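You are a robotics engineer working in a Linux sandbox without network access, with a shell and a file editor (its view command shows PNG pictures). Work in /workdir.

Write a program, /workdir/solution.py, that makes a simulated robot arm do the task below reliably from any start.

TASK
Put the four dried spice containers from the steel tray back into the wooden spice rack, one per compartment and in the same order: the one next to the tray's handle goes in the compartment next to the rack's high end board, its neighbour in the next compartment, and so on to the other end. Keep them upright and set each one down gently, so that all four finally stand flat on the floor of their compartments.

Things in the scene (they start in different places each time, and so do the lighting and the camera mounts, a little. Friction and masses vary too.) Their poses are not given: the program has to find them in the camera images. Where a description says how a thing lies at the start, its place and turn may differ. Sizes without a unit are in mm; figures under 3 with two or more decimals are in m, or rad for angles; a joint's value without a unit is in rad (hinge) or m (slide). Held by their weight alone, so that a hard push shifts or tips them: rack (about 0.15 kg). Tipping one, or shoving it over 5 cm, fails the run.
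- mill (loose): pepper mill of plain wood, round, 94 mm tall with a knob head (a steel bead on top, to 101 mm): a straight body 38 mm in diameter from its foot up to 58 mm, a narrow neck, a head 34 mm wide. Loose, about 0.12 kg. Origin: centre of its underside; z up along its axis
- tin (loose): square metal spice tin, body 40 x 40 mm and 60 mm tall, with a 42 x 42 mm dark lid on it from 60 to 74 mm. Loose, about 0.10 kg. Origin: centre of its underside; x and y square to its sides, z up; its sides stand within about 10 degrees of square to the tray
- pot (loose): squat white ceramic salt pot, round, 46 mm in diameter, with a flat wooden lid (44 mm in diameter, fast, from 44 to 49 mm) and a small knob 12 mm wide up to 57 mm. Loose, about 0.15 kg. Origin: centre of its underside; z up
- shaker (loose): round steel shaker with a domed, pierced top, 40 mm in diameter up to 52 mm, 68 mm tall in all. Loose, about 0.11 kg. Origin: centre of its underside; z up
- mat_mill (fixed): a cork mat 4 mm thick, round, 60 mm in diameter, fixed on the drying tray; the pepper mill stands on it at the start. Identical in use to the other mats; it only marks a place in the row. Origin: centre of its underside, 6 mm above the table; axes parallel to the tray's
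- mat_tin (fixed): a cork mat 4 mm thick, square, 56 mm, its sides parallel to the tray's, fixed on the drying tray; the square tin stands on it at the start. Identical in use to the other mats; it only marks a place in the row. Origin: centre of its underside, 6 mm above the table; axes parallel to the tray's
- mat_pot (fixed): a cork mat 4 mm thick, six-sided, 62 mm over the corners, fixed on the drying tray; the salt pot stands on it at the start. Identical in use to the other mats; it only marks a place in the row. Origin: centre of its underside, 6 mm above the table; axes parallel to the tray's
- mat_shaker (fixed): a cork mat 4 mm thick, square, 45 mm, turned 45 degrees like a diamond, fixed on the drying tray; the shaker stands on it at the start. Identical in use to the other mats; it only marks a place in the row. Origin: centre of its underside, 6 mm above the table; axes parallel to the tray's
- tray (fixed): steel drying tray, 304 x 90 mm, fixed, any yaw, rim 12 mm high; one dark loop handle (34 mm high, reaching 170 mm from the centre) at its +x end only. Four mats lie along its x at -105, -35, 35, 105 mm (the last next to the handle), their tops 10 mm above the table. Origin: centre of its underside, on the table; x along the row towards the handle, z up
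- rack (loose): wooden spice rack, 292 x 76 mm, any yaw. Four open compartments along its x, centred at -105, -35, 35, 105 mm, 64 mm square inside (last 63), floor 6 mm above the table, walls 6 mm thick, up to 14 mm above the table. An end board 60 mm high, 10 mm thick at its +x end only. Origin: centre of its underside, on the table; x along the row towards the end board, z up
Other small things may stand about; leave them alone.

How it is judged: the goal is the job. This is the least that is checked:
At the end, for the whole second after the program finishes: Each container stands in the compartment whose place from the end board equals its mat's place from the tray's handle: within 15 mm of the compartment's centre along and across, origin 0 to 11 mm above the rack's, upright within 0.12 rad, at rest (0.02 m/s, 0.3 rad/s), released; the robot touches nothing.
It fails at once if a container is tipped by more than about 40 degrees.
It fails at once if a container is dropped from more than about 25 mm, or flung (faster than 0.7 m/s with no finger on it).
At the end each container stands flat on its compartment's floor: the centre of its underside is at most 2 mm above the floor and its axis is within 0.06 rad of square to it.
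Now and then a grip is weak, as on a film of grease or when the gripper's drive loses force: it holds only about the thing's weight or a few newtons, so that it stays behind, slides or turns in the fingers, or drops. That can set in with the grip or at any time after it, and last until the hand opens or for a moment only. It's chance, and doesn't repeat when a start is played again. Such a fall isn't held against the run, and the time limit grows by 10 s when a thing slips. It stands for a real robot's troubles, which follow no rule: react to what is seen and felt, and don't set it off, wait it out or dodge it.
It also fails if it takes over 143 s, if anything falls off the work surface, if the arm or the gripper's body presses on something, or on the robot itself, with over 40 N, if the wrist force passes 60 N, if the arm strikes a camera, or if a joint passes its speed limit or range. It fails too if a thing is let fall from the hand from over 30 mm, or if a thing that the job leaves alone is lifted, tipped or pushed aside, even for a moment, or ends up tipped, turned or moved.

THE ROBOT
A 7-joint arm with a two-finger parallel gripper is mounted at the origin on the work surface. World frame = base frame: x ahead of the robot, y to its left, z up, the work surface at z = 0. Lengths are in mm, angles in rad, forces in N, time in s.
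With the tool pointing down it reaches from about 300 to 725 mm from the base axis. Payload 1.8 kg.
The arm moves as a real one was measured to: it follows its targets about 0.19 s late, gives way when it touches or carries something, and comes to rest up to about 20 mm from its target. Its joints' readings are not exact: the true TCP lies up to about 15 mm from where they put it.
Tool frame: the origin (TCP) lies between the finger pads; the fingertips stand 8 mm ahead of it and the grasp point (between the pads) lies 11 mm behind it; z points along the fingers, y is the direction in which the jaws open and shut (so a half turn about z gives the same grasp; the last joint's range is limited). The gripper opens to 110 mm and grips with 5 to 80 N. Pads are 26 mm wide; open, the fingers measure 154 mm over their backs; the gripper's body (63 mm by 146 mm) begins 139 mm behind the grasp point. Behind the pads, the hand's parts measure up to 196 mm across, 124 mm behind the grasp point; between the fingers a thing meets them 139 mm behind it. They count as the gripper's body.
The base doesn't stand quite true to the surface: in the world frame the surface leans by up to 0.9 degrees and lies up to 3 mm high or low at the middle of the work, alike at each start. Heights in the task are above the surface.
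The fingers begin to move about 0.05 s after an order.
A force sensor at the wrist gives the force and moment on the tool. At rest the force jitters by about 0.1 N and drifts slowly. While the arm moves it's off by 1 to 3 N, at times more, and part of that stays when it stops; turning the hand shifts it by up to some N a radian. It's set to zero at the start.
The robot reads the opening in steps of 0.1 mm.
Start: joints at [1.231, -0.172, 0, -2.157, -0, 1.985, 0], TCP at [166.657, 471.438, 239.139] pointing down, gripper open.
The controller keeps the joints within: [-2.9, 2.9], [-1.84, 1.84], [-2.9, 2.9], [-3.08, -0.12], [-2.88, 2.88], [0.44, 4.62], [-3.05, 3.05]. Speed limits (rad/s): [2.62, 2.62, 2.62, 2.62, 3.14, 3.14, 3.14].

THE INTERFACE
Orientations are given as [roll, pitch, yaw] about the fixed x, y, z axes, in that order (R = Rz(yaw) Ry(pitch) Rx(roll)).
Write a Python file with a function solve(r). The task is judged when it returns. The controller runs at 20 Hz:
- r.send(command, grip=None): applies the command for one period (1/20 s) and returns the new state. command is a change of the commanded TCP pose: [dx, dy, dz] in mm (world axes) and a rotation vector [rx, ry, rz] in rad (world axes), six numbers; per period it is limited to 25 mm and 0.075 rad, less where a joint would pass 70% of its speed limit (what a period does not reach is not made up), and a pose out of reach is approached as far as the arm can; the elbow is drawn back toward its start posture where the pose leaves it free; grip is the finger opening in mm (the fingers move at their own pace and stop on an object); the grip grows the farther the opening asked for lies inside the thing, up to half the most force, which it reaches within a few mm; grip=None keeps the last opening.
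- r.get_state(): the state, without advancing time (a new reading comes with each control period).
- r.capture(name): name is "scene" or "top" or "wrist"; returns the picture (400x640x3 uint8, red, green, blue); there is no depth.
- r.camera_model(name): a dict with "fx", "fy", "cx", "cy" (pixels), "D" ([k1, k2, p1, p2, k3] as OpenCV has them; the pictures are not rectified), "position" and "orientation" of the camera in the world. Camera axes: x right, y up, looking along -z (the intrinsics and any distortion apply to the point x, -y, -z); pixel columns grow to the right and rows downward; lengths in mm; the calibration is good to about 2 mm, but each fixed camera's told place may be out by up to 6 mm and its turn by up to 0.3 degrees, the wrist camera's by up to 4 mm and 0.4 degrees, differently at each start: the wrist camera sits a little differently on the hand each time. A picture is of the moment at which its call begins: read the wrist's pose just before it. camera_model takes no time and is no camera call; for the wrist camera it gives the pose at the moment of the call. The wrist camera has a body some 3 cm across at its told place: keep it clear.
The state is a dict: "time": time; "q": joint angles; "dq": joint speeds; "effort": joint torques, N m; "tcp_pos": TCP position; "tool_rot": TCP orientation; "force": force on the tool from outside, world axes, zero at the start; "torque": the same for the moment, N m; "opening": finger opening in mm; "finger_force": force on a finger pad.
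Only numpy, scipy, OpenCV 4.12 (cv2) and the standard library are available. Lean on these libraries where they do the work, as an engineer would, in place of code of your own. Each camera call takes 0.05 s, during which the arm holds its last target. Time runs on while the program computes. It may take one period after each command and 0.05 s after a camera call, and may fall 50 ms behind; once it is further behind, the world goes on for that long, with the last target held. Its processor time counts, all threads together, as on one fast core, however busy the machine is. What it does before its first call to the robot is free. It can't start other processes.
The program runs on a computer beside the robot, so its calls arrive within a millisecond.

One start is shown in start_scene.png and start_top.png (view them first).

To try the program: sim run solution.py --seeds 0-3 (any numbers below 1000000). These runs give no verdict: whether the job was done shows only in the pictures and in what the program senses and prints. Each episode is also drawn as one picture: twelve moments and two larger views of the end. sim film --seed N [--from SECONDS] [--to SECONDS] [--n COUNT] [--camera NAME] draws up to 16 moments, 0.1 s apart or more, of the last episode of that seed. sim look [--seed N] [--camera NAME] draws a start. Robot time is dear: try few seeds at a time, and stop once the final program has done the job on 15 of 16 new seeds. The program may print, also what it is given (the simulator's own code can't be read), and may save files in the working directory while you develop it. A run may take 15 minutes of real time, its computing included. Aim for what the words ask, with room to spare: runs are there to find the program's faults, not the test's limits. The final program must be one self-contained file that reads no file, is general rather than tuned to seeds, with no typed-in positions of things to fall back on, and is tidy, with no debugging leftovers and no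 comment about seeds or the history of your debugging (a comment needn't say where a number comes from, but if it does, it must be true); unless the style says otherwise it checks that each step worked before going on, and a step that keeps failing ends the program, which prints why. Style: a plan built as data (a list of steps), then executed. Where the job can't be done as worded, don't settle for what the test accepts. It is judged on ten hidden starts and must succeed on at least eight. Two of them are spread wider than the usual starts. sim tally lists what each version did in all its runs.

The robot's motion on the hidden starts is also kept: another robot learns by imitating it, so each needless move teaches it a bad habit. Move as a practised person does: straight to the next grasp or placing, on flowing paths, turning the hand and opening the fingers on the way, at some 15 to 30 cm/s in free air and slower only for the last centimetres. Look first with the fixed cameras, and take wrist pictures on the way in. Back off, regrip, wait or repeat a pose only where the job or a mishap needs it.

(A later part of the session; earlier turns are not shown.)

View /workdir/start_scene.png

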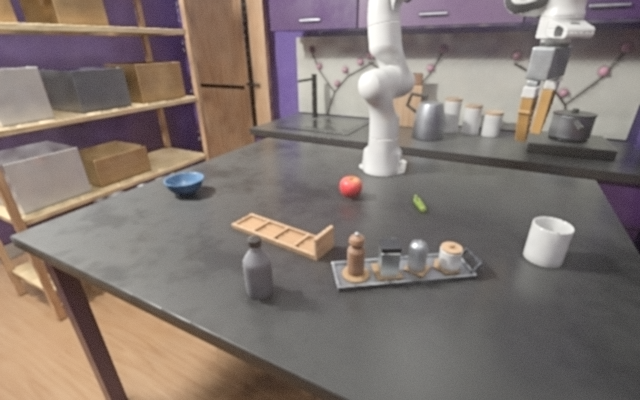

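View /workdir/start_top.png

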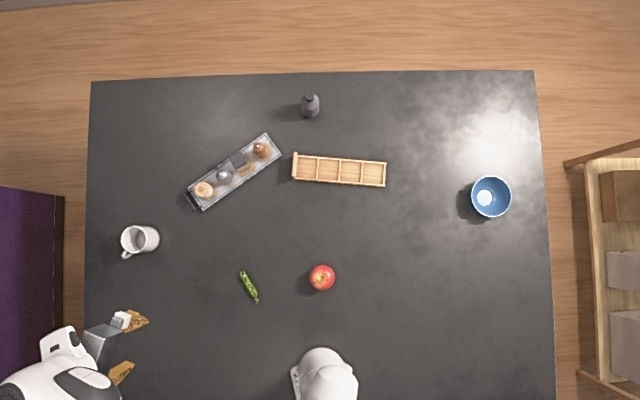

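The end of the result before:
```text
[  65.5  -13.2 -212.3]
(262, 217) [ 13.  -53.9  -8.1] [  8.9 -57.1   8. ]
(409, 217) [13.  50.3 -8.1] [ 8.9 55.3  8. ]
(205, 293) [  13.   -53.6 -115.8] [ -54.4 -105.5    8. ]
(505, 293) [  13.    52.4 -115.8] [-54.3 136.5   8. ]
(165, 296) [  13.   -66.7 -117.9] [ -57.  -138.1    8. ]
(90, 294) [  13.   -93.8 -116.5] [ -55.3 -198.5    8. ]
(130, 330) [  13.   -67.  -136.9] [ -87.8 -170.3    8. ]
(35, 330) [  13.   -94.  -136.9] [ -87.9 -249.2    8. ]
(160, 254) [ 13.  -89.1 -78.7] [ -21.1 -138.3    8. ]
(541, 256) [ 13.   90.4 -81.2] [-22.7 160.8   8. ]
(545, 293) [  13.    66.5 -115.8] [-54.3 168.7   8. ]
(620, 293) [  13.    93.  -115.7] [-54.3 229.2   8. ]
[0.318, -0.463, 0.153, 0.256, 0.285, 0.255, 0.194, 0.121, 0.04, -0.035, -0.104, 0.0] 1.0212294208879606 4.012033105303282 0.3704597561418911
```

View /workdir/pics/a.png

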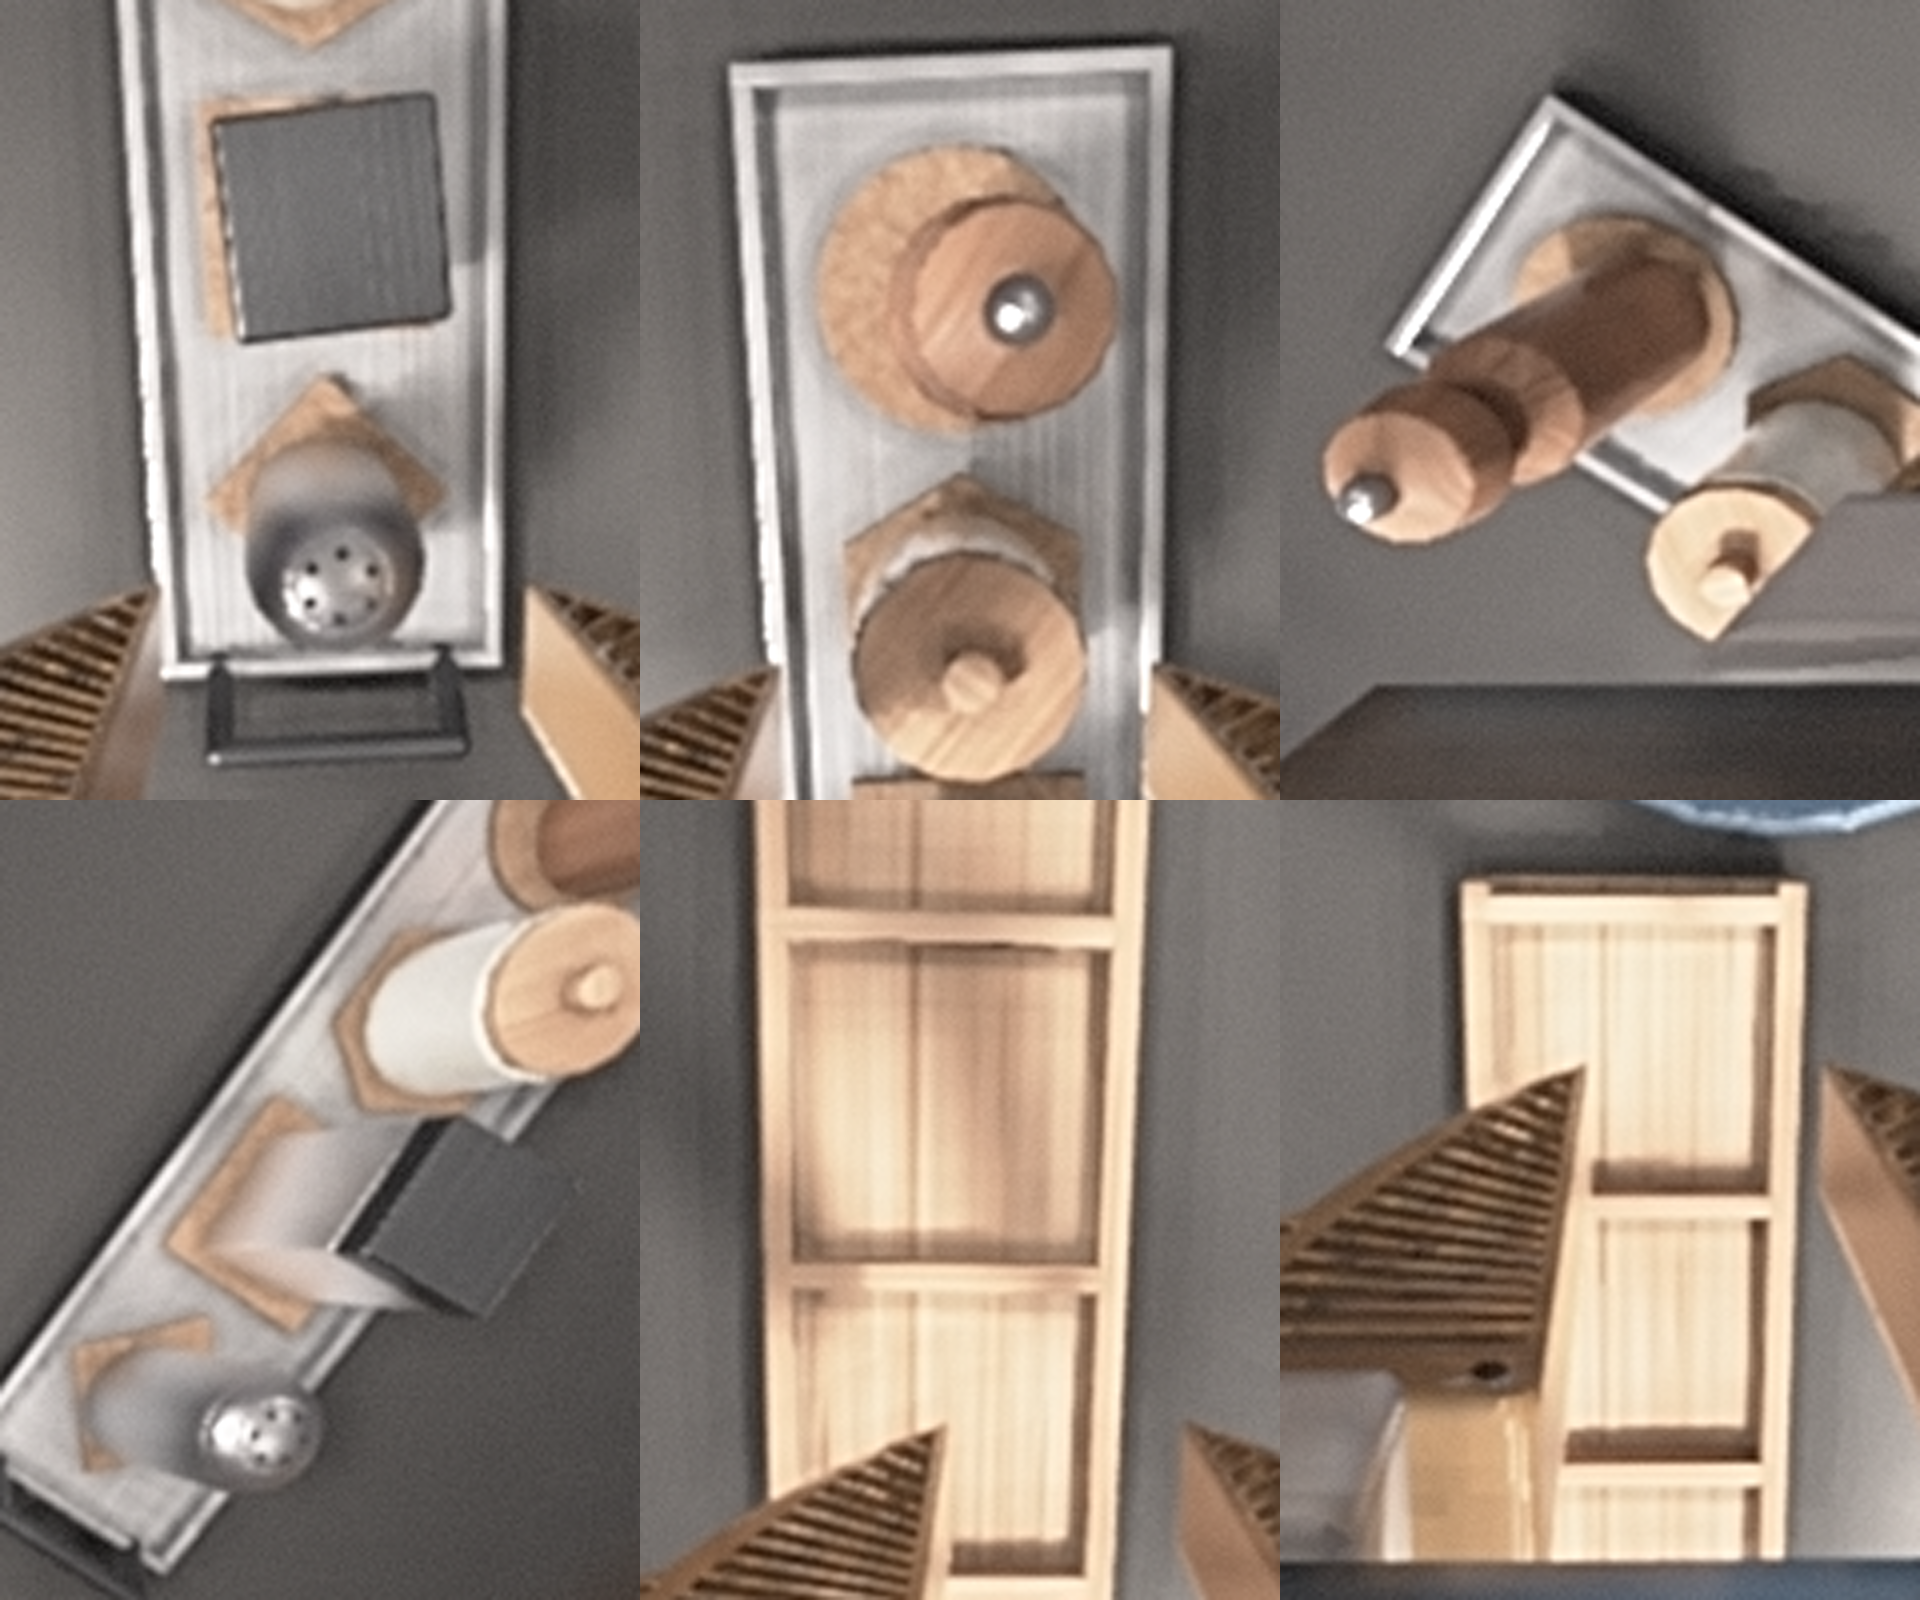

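```bash
cd /workdir; cat > dev/p1.py <<'E'
"""Move the four spice containers from the drying tray into the rack, keeping their order.

The fixed cameras give the layout, from which a list of steps is built and then executed.
Wrist pictures taken on the way in correct each grasp and placing. Units: mm, rad, N, s.
"""
from collections import namedtuple
from dataclasses import dataclass
from itertools import permutations, product

import cv2
import numpy as np
from scipy.spatial.transform import Rotation

cv2.setNumThreads(1)


class Failure(Exception):
    """The job cannot go on; the message says why."""


# ---------------------------------------------------------------- geometry

class Pose:
    """A rigid transform."""

    def __init__(self, p=(0, 0, 0), R=np.eye(3)):
        self.p, self.R = np.array(p, float), R

    def __matmul__(self, other):
        return Pose(self(other.p), self.R @ other.R)

    def __call__(self, points):
        return np.asarray(points) @ self.R.T + self.p

    def inv(self):
        return Pose(-self.p @ self.R, self.R.T)

    def nudged(self, d):
        """Shifted by d[:3] and turned about its origin by d[3:], both in world axes."""
        return Pose(self.p + d[:3], turn(d[3:]) @ self.R)

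    @property
    def yaw(self):
        return np.arctan2(self.R[1, 0], self.R[0, 0])

    @property
    def tilt(self):
        return np.arccos(np.clip(self.R[2, 2], -1, 1))


def turn(rotvec):
    return cv2.Rodrigues(np.array(rotvec, float))[0]


def level(x, y, z=0.0, yaw=0.0):
    return Pose((x, y, z), turn((0, 0, yaw)))


def from_euler(position, angles):
    return Pose(position, Rotation.from_euler("xyz", angles).as_matrix())


def wrap(angle, period=2 * np.pi):
    return (angle + period / 2) % period - period / 2


def box(xs, ys, zs):
    return np.array(list(product(xs, ys, zs)), float)


def lathe(*rings, sides=24):
    """Corners of a solid of revolution, from (radius, height) pairs."""
    a = np.arange(sides) * 2 * np.pi / sides
    return np.vstack([np.c_[r * np.cos(a), r * np.sin(a), np.full(sides, z)] for r, z in rings])


def ball(radius, z):
    return lathe(*[(radius * np.cos(a), z + radius * np.sin(a)) for a in np.linspace(-1.3, 1.3, 7)], sides=12)


# ---------------------------------------------------------------- shapes

# A shape is a list of convex parts. A part's contrast is how (brightness, wood colour) change
# on crossing its outline inwards; ANY accepts every change. A solid part hides those behind it.
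Part = namedtuple("Part", "corners contrast solid", defaults=(True,))
ANY, BRIGHT, DARK, WOOD, STEEL = (0, 0), (1, 0), (-1, 0), (0, 1), (0, -1)

SLOTS = (105, 35, -35, -105)  # along the row, starting at the handle or the end board
MAT_TOP, RACK_FLOOR = 10, 6

RACK_BODY = Part(box((-143, 146), (-38, 38), (0, 14)), WOOD, False)
END_BOARD = Part(box((136, 146), (-38, 38), (0, 60)), WOOD)
RACK = [RACK_BODY, END_BOARD] + [Part(box((x - 3, x + 3), (-32, 32), (14,)), BRIGHT, False)
                                 for x in (-140, -70, 0, 70)]
TRAY_RIM = [Part(box((-152, 152), (-45, 45), (12,)), BRIGHT, False),
            Part(box((-148, 148), (-41, 41), (12,)), DARK, False)]
HANDLE = box((164, 170), (-31, 31), (29, 34))


@dataclass
class Kind:
    parts: list
    mat: np.ndarray
    width: float
    height: float
    grip_height: float  # of the TCP above the underside
    square: bool = False


KINDS = {
    "mill": Kind([Part(ball(5, 96), STEEL), Part(lathe((17, 80), (17, 86), (15, 94)), ANY),
                  Part(lathe((19, 0), (19, 58)), ANY)],
                 lathe((30, 6), (30, 10)), 38, 101, 32),
    "tin": Kind([Part(box((-21, 21), (-21, 21), (60, 74)), ANY), Part(box((-20, 20), (-20, 20), (0, 60)), ANY)],
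                box((-28, 28), (-28, 28), (6, 10)), 42, 74, 30, square=True),
    "pot": Kind([Part(lathe((6, 57)), ANY), Part(lathe((22, 49)), ANY), Part(lathe((23, 0), (23, 44)), ANY)],
                lathe((31, 6), (31, 10), sides=6), 46, 57, 24),
    "shaker": Kind([Part(lathe((20, 0), (20, 52), (17, 60), (10, 66), (2, 68)), ANY)],
                   lathe((31.8, 6), (31.8, 10), sides=4), 40, 68, 27),
}


# ---------------------------------------------------------------- fitting shapes to pictures

Outline = namedtuple("Outline", "points normals contrast")


def woodiness(rgb):
    """0 for grey, blue, red or green things, 1 for wood and cork."""
    r, g, b = np.moveaxis(rgb.astype(np.float32), -1, 0)
    return np.clip(np.minimum(r - b, 2.5 * (g - b)) / (r + 20) * 10 - 0.8, 0, 1)


def sample(image, uv):
    uv = np.atleast_2d(uv).astype(np.float32)
    return cv2.remap(image, uv[..., 0], uv[..., 1], cv2.INTER_LINEAR, borderMode=cv2.BORDER_REPLICATE)


def edge_strength(change, contrast):
    """How well a change of (brightness, wood colour) per pixel agrees with the expected one."""
    signed = change[..., 0] * contrast[..., 0] + change[..., 1] * contrast[..., 1]
    return np.where(contrast.any(-1), signed, np.hypot(change[..., 0], change[..., 1]))


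def saturate(strength):
    return strength / (np.abs(strength) + 0.03)


class View:
    """A picture, its camera, and the means to fit shapes to its edges."""

    def __init__(self, image, model, hidden=()):
        self.image = image
        camera = from_euler(model["position"], model["orientation"])
        self.camera = Pose(camera.p, camera.R * [1, -1, -1])
        self.focal = np.array([model["fx"], model["fy"]])
        self.centre = np.array([model["cx"], model["cy"]])
        self.k1 = model["D"][0]
        mix = np.array([[1, 1, 1], [4.5, 0, -4.5]], np.float32) / 600
        self.channels = cv2.GaussianBlur(cv2.transform(image.astype(np.float32), mix), (0, 0), 0.8)
        self.blocked = self.mask(hidden)

    def project(self, points):
        c = (points - self.camera.p) @ self.camera.R
        x = np.clip(c[..., :2] / np.maximum(c[..., 2:], 10), -1.9, 1.9)
        return x * (1 + self.k1 * (x * x).sum(-1, keepdims=True)) * self.focal + self.centre

    def mask(self, solids, onto=None, margin=3):
        """The pixels covered by convex solids, widened by a margin."""
        mask = np.zeros(self.image.shape[:2], np.uint8) if onto is None else onto.copy()
        for corners in solids:
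            hull = cv2.convexHull(np.rint(self.project(corners)).astype(np.int32))
            cv2.fillConvexPoly(mask, hull, 1)
            if margin:
                cv2.polylines(mask, [hull], True, 1, 2 * margin)
        return mask

    def plan_view(self, pose, half_x, half_y, cell):
        """The picture resampled on the x-y plane of a pose, and that plane's grid."""
        x, y = np.meshgrid(np.arange(-half_x, half_x + 0.1, cell), np.arange(-half_y, half_y + 0.1, cell))
        grid = pose(np.dstack([x, y, 0 * x]))
        return sample(self.image, self.project(grid)), grid

    def outline(self, parts, pose, blocked, spacing):
        """Visible points along the parts' outlines, in the shape's frame, with inward image normals."""
        found = []
        size = np.array(self.image.shape[1::-1])
        for part in sorted(parts, key=lambda q: np.linalg.norm(pose(q.corners.mean(0)) - self.camera.p)):
            uv = self.project(pose(part.corners))
            ring = cv2.convexHull(uv.astype(np.float32), returnPoints=False)[:, 0]
            ring = np.r_[ring, ring[0]]
            sides = np.diff(uv[ring], axis=0)
            lengths = np.hypot(*sides.T) + 1e-6
            ends = np.cumsum(lengths)
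            along = np.arange(spacing / 2, ends[-1], spacing)
            i = np.searchsorted(ends, along)
            back = ((ends[i] - along) / lengths[i])[:, None]
            points = part.corners[ring[i]] * back + part.corners[ring[i + 1]] * (1 - back)
            normals = sides[i, ::-1] * [-1, 1] / lengths[i, None]
            pixels = np.rint(self.project(pose(points))).astype(int)
            seen = ((pixels > 3) & (pixels < size - 4)).all(1)
            seen[seen] = blocked[pixels[seen, 1], pixels[seen, 0]] == 0
            found.append((points[seen], normals[seen], np.tile(part.contrast, (seen.sum(), 1))))
            if part.solid:
                blocked = self.mask([pose(part.corners)], blocked, margin=1)
        return Outline(*map(np.concatenate, zip(*found)))

    def _pixel_rates(self, points, origin):
        """Pixels of world points, and their rates of change with a nudge about the origin."""
        uv = self.project(points)
        moves = [np.broadcast_to(e, points.shape) for e in np.eye(3)]
        moves += [np.cross(e, points - origin) for e in np.eye(3)]
        return uv, (self.project(points + 1e-3 * np.array(moves)) - uv) * 1e3

    def search(self, parts, pose, nudges, blocked, spacing=6, blur=1.5):
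        """The nudge of the pose that lays the outline best on edges: (score, pose)."""
        line = self.outline(parts, pose, blocked, spacing)
        if len(line.points) < 10:
            return 0.0, pose
        uv, rates = self._pixel_rates(pose(line.points), pose.p)
        at = (uv.ravel() + nudges @ rates.reshape(6, -1)).reshape(len(nudges), -1, 2).astype(np.float32)
        across = (blur * line.normals).astype(np.float32)
        change = (sample(self.channels, at + across) - sample(self.channels, at - across)) / (2 * blur)
        scores = saturate(edge_strength(change, line.contrast.astype(np.float32))).mean(1)
        return scores.max(), pose.nudged(nudges[scores.argmax()])

    def refine(self, parts, pose, prior, spread, blocked, ranges=(4, 3, 2), spacing=3):
        """Pull the outline onto the nearest edges, within a spread about a prior: (score, pose)."""
        line = self.outline(parts, pose, blocked, spacing)
        if len(line.points) < 15:
            return 0.0, pose
        rows = np.arange(len(line.points))
        stiffness = np.diag(1 / np.square(spread))
        for reach in ranges:
            uv, rates = self._pixel_rates(pose(line.points), pose.p)
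            steps = np.arange(-reach - 0.5, reach + 0.6, 0.25)
            profile = sample(self.channels, uv[:, None] + steps[:, None] * line.normals[:, None])
            strength = edge_strength(profile[:, 4:] - profile[:, :-4], line.contrast[:, None])
            steps = steps[2:-2]
            strength = cv2.blur(strength.astype(np.float32), (5, 1))
            best = (strength * np.exp(-0.5 * (steps / reach) ** 2)).argmax(1)
            gap, trust = steps[best], saturate(np.maximum(strength[rows, best], 0)) ** 2
            slope = (rates * line.normals).sum(-1).T
            pull = stiffness @ np.r_[prior.p - pose.p, cv2.Rodrigues(prior.R @ pose.R.T)[0].ravel()]
            d = np.zeros(6)
            for _ in range(4):
                weighted = slope.T * (trust / (1 + ((gap - slope @ d) / (0.35 * reach)) ** 2))
                d = np.linalg.solve(weighted @ slope + stiffness, weighted @ gap + pull)
            pose = pose.nudged(d)
        return float(np.mean(np.sqrt(trust) * (np.abs(gap - slope @ d) < 1))), pose


def nudge_grid(reach, step, dz=(0,), dyaw=(0,)):
    xy = np.arange(-reach, reach + 1e-6, step)
    return np.array(list(product(xy, xy, dz, [0], [0], dyaw)), float)


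# ---------------------------------------------------------------- the first look

CELL = 3.0  # about one pixel of the top camera
PLAN_CENTRE, PLAN_HALF = (500, 0, 12), 570  # the plan view covers what the arm reaches ahead of it
ON_TABLE = (20, 20, 0.01, 1e-4, 1e-4, 0.1)


def strip_mean(image, length, width):
    return cv2.blur(image, (int(length / CELL) | 1, int(width / CELL) | 1))


def shifted(image, dx, dy):
    return np.roll(image, (-round(dy / CELL), -round(dx / CELL)), (0, 1))


def best_placement(layers, grid, score):
    """Turn the plan view through half a circle; the (score, pose) at which score() peaks."""
    n = layers.shape[0]
    best = (-np.inf, None)
    for degrees in range(0, 180, 3):
        warp = cv2.getRotationMatrix2D(((n - 1) / 2, (n - 1) / 2), degrees, 1)
        _, value, _, where = cv2.minMaxLoc(score(cv2.warpAffine(layers, warp, (n, n))))
        if value > best[0]:
            xy = grid[0, 0, :2] + CELL * cv2.invertAffineTransform(warp) @ [*where, 1]
            best = (value, level(*xy, yaw=np.radians(degrees)))
    return best


def within(grid, pose, half_x, half_y):
    local = pose.inv()(grid)
    return (np.abs(local[..., 0]) < half_x) & (np.abs(local[..., 1]) < half_y)


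def both_ways(pose):
    return pose, pose @ level(0, 0, yaw=np.pi)


def find_rack(top, scene, wood, grid):
    score, rough = best_placement(wood, grid, lambda w: 2 * strip_mean(w, 292, 76) - strip_mean(w, 330, 110))
    if score < 0.8:
        raise Failure("no rack in the top picture")
    options = []
    for guess in both_ways(rough):
        evidence, poses = 0.0, []
        for view in (top, scene):
            _, pose = view.search(RACK[:2], guess, nudge_grid(18, 3), view.blocked)
            _, pose = view.refine(RACK[:2], pose, guess, ON_TABLE, view.blocked)
            board = view.mask([pose(END_BOARD.corners)], margin=0) > view.mask([pose(RACK_BODY.corners)], margin=1)
            evidence += (2 * woodiness(view.image[board]) - 1).sum()
            poses.append(pose)
        options.append((evidence, poses[0]))
    DBG('rack', round(score,2), [round(o[0]) for o in options])
    return max(options, key=lambda o: o[0])[1]


def tray_score(layers):
    grey, free, wood = cv2.split(layers)
    edge = (np.minimum(np.abs(cv2.Sobel(grey, -1, 0, 1)), 0.8)
            - np.minimum(np.abs(cv2.Sobel(grey, -1, 1, 0)), 0.8)) * free
    sides, ends = strip_mean(edge, 300, 9), strip_mean(-edge, 9, 84)
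    return (np.minimum(shifted(sides, 0, 45), shifted(sides, 0, -45))
            + 0.25 * (shifted(ends, 152, 0) + shifted(ends, -152, 0)) + strip_mean(wood * free, 264, 54))


def handle_evidence(view, tray):
    """How plainly a thin bar shows where the handle would be, next to the table beyond it."""
    patch, _ = view.plan_view(tray @ level(172, 0, 32), 12, 24, 1.5)
    profile = np.log(np.median(patch.mean(2), axis=0) + 20)
    return np.abs(np.diff(profile[2:12])).sum()


def find_tray(top, grey, wood, free, grid):
    score, rough = best_placement(cv2.merge([grey, free.astype(np.float32), wood]), grid, tray_score)
    if score < 0.7:
        raise Failure("no tray in the top picture")
    _, pose = top.refine(TRAY_RIM[:1], rough, rough, ON_TABLE, top.blocked, ranges=(3, 2, 2))
    DBG('tray', round(score,2), [round(handle_evidence(top, p),2) for p in both_ways(pose)])
    return max(both_ways(pose), key=lambda p: handle_evidence(top, p))


def find_order(top, tray):
    """The containers' names, starting at the handle, told apart by the colours of their tops."""
    tops = [top.plan_view(tray @ level(x, 0, 68), 12, 12, 2)[0] for x in SLOTS]
    by_colour = sorted(range(4), key=lambda i: woodiness(tops[i]).mean())
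    tin, shaker = sorted(by_colour[:2], key=lambda i: np.percentile(tops[i][..., 2], 92))
    mill, pot = sorted(by_colour[2:], key=lambda i: np.median(tops[i][..., 1]))
    DBG('order', [round(float(woodiness(tops[i]).mean()),2) for i in by_colour], [int(np.percentile(tops[i][..., 2], 92)) for i in (tin,shaker)], [int(np.median(tops[i][..., 1])) for i in (mill,pot)])
    names = {tin: "tin", shaker: "shaker", mill: "mill", pot: "pot"}
    return [names[i] for i in range(4)]


def find_clutter(picture, grey, free, grid):
    """Spots of the table taken by other things: coloured, or lighter than the table and sharp-edged."""
    smooth = cv2.GaussianBlur(picture.astype(np.float32), (0, 0), 1.2)
    coloured = np.ptp(smooth, axis=2) > 0.3 * smooth.max(2) + 8
    sharp = np.hypot(cv2.Sobel(grey, -1, 1, 0), cv2.Sobel(grey, -1, 0, 1)) > 0.55
    light = cv2.morphologyEx(grey, cv2.MORPH_TOPHAT, np.ones((21, 21), np.uint8)) > 0.2
    taken = (coloured | (sharp & light)) & free
    taken = cv2.blur(taken.astype(np.float32), (5, 5)) > 0.2
    return grid[::2, ::2, :2][taken[::2, ::2]]


def survey(top, scene):
    """Rack pose, tray pose, the order of the containers, and the spots taken by other things."""
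    picture, grid = top.plan_view(Pose(PLAN_CENTRE), PLAN_HALF, PLAN_HALF, CELL)
    free = (np.hypot(grid[..., 0], grid[..., 1]) < 900) & (grid[..., 0] > 150)
    wood = (woodiness(picture) * free).astype(np.float32)
    grey = np.log(cv2.GaussianBlur(picture.astype(np.float32).mean(2), (0, 0), 0.7) + 20)
    rack = find_rack(top, scene, wood, grid)
    free &= ~within(grid, rack, 160, 48)
    tray = find_tray(top, grey, wood, free, grid)
    free &= ~(within(grid, tray, 165, 58) | within(grid, tray @ level(165, 0), 28, 55)
              | within(grid, rack @ level(141, 0), 40, 68))
    return rack, tray, find_order(top, tray), find_clutter(picture, grey, free, grid)

def DBG(*a): print(*a,end=' | ')
E
cat > dev/t1.py <<'E'
import sys,time; from geo import load
from p1 import *
out=[];o2=[]
for i in range(24):
    d=load(i); t=time.time(); top=View(d['top'],d['top_m']); sc=View(d['scene'],d['scene_m'])
    rack,tray,order,cl=survey(top,sc); print(i,order,round(time.time()-t,2))
    out.append(np.hstack([top.plan_view(q@level(0,0,12),200,55,1)[0] for q in (rack,tray)]))
    im=d['top'].copy(); uv=top.project(np.c_[cl,0*cl[:,0]+12]).astype(int).clip(0,[639,399]); im[uv[:,1],uv[:,0]]=(255,0,255); o2.append(im[50:330,130:520])
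cv2.imwrite('/workdir/pics/a.png',np.hstack([np.vstack(out[:12]),np.vstack(out[12:])])[...,::-1])
cv2.imwrite('/workdir/pics/b.png',np.vstack([np.hstack(o2[i*4:i*4+4]) for i in range(6)])[...,::-1])
E
python3 dev/t1.py
```

View /workdir/pics/a.png

View /workdir/pics/b.png

```text
rack 1.23 [143, -187] | tray 1.38 [np.float64(0.02), np.float64(0.52)] | order [0.0, 0.04, 1.0, 1.0] [115, 252] [166, 208] | 0 ['shaker', 'tin', 'pot', 'mill'] 0.33
rack 1.18 [-270, 127] | tray 1.36 [np.float64(0.69), np.float64(0.09)] | order [0.0, 0.04, 1.0, 1.0] [142, 241] [124, 228] | 1 ['pot', 'shaker', 'mill', 'tin'] 0.3
rack 1.19 [-20, 321] | tray 1.41 [np.float64(0.04), np.float64(0.65)] | order [0.06, 0.14, 1.0, 1.0] [97, 255] [144, 222] | 2 ['tin', 'shaker', 'mill', 'pot'] 0.29
rack 1.21 [-121, 300] | tray 1.29 [np.float64(0.24), np.float64(0.11)] | order [0.03, 0.04, 1.0, 1.0] [97, 249] [152, 227] | 3 ['pot', 'tin', 'shaker', 'mill'] 0.29
rack 1.22 [-116, 249] | tray 1.21 [np.float64(0.04), np.float64(1.21)] | order [0.0, 0.0, 0.98, 1.0] [102, 226] [117, 185] | 4 ['mill', 'tin', 'pot', 'shaker'] 0.3
rack 1.22 [59, 365] | tray 1.44 [np.float64(0.07), np.float64(0.71)] | order [0.02, 0.05, 0.98, 0.99] [99, 252] [152, 231] | 5 ['mill', 'tin', 'shaker', 'pot'] 0.29
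rack 1.13 [-60, 279] | tray 1.34 [np.float64(0.04), np.float64(0.15)] | order [0.01, 0.04, 1.0, 1.0] [101, 242] [158, 206] | 6 ['pot', 'shaker', 'tin', 'mill'] 0.29
rack 1.11 [313, -51] | tray 1.32 [np.float64(0.08), np.float64(0.33)] | order [0.0, 0.06, 0.95, 0.98] [128, 254] [138, 232] | 7 ['pot', 'mill', 'shaker', 'tin'] 0.31
rack 1.17 [-77, 196] | tray 1.39 [np.float64(0.47), np.float64(0.07)] | order [0.02, 0.1, 0.98, 1.0] [92, 254] [155, 211] | 8 ['shaker', 'pot', 'tin', 'mill'] 0.29
rack 1.2 [415, -117] | tray 1.5 [np.float64(0.62), np.float64(0.15)] | order [0.0, 0.05, 0.99, 1.0] [98, 251] [143, 190] | 9 ['tin', 'shaker', 'pot', 'mill'] 0.29
rack 1.2 [77, 54] | tray 1.38 [np.float64(0.03), np.float64(0.45)] | order [0.0, 0.03, 1.0, 1.0] [117, 251] [167, 234] | 10 ['pot', 'mill', 'tin', 'shaker'] 0.31
rack 1.07 [-44, 276] | tray 1.34 [np.float64(0.06), np.float64(0.77)] | order [0.0, 0.01, 0.89, 0.98] [130, 252] [182, 242] | 11 ['tin', 'pot', 'mill', 'shaker'] 0.29
rack 1.22 [-54, 320] | tray 1.3 [np.float64(0.06), np.float64(0.47)] | order [0.0, 0.06, 0.99, 1.0] [130, 252] [132, 207] | 12 ['shaker', 'pot', 'tin', 'mill'] 0.28
rack 1.16 [35, 425] | tray 1.51 [np.float64(0.08), np.float64(1.06)] | order [0.0, 0.12, 1.0, 1.0] [126, 254] [143, 212] | 13 ['shaker', 'pot', 'tin', 'mill'] 0.26
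rack 1.2 [212, -241] | tray 1.34 [np.float64(0.74), np.float64(0.04)] | order [0.01, 0.1, 0.99, 1.0] [135, 254] [138, 224] | 14 ['shaker', 'tin', 'pot', 'mill'] 0.25
rack 1.24 [-48, 144] | tray 1.29 [np.float64(0.04), np.float64(0.57)] | order [0.01, 0.03, 1.0, 1.0] [122, 254] [156, 200] | 15 ['tin', 'shaker', 'mill', 'pot'] 0.3
rack 1.2 [388, -126] | tray 1.19 [np.float64(0.05), np.float64(0.35)] | order [0.0, 0.12, 1.0, 1.0] [122, 254] [132, 209] | 16 ['mill', 'tin', 'shaker', 'pot'] 0.27
rack 1.2 [36, -245] | tray 1.36 [np.float64(0.1), np.float64(0.63)] | order [0.0, 0.01, 0.99, 1.0] [159, 255] [141, 231] | 17 ['shaker', 'pot', 'tin', 'mill'] 0.28
rack 1.21 [115, -331] | tray 1.27 [np.float64(0.06), np.float64(0.45)] | order [0.0, 0.02, 1.0, 1.0] [114, 240] [140, 217] | 18 ['pot', 'shaker', 'mill', 'tin'] 0.3
rack 1.19 [126, -284] | tray 1.07 [np.float64(0.06), np.float64(0.48)] | order [0.0, 0.1, 1.0, 1.0] [158, 254] [117, 212] | 19 ['pot', 'mill', 'tin', 'shaker'] 0.26
rack 1.2 [435, -79] | tray 1.32 [np.float64(1.05), np.float64(0.04)] | order [0.0, 0.0, 0.98, 0.98] [126, 255] [147, 222] | 20 ['shaker', 'tin', 'mill', 'pot'] 0.29
rack 1.15 [31, 312] | tray 1.39 [np.float64(0.05), np.float64(1.06)] | order [0.0, 0.22, 0.95, 1.0] [160, 253] [165, 230] | 21 ['shaker', 'tin', 'pot', 'mill'] 0.26
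rack 1.14 [405, -76] | tray 1.31 [np.float64(0.88), np.float64(0.15)] | order [0.0, 0.01, 0.98, 1.0] [117, 251] [152, 210] | 22 ['pot', 'mill', 'tin', 'shaker'] 0.26
rack 1.2 [-51, 375] | tray 1.14 [np.float64(0.03), np.float64(0.5)] | order [0.0, 0.0, 1.0, 1.0] [119, 251] [143, 209] | 23 ['tin', 'mill', 'pot', 'shaker'] 0.28
```

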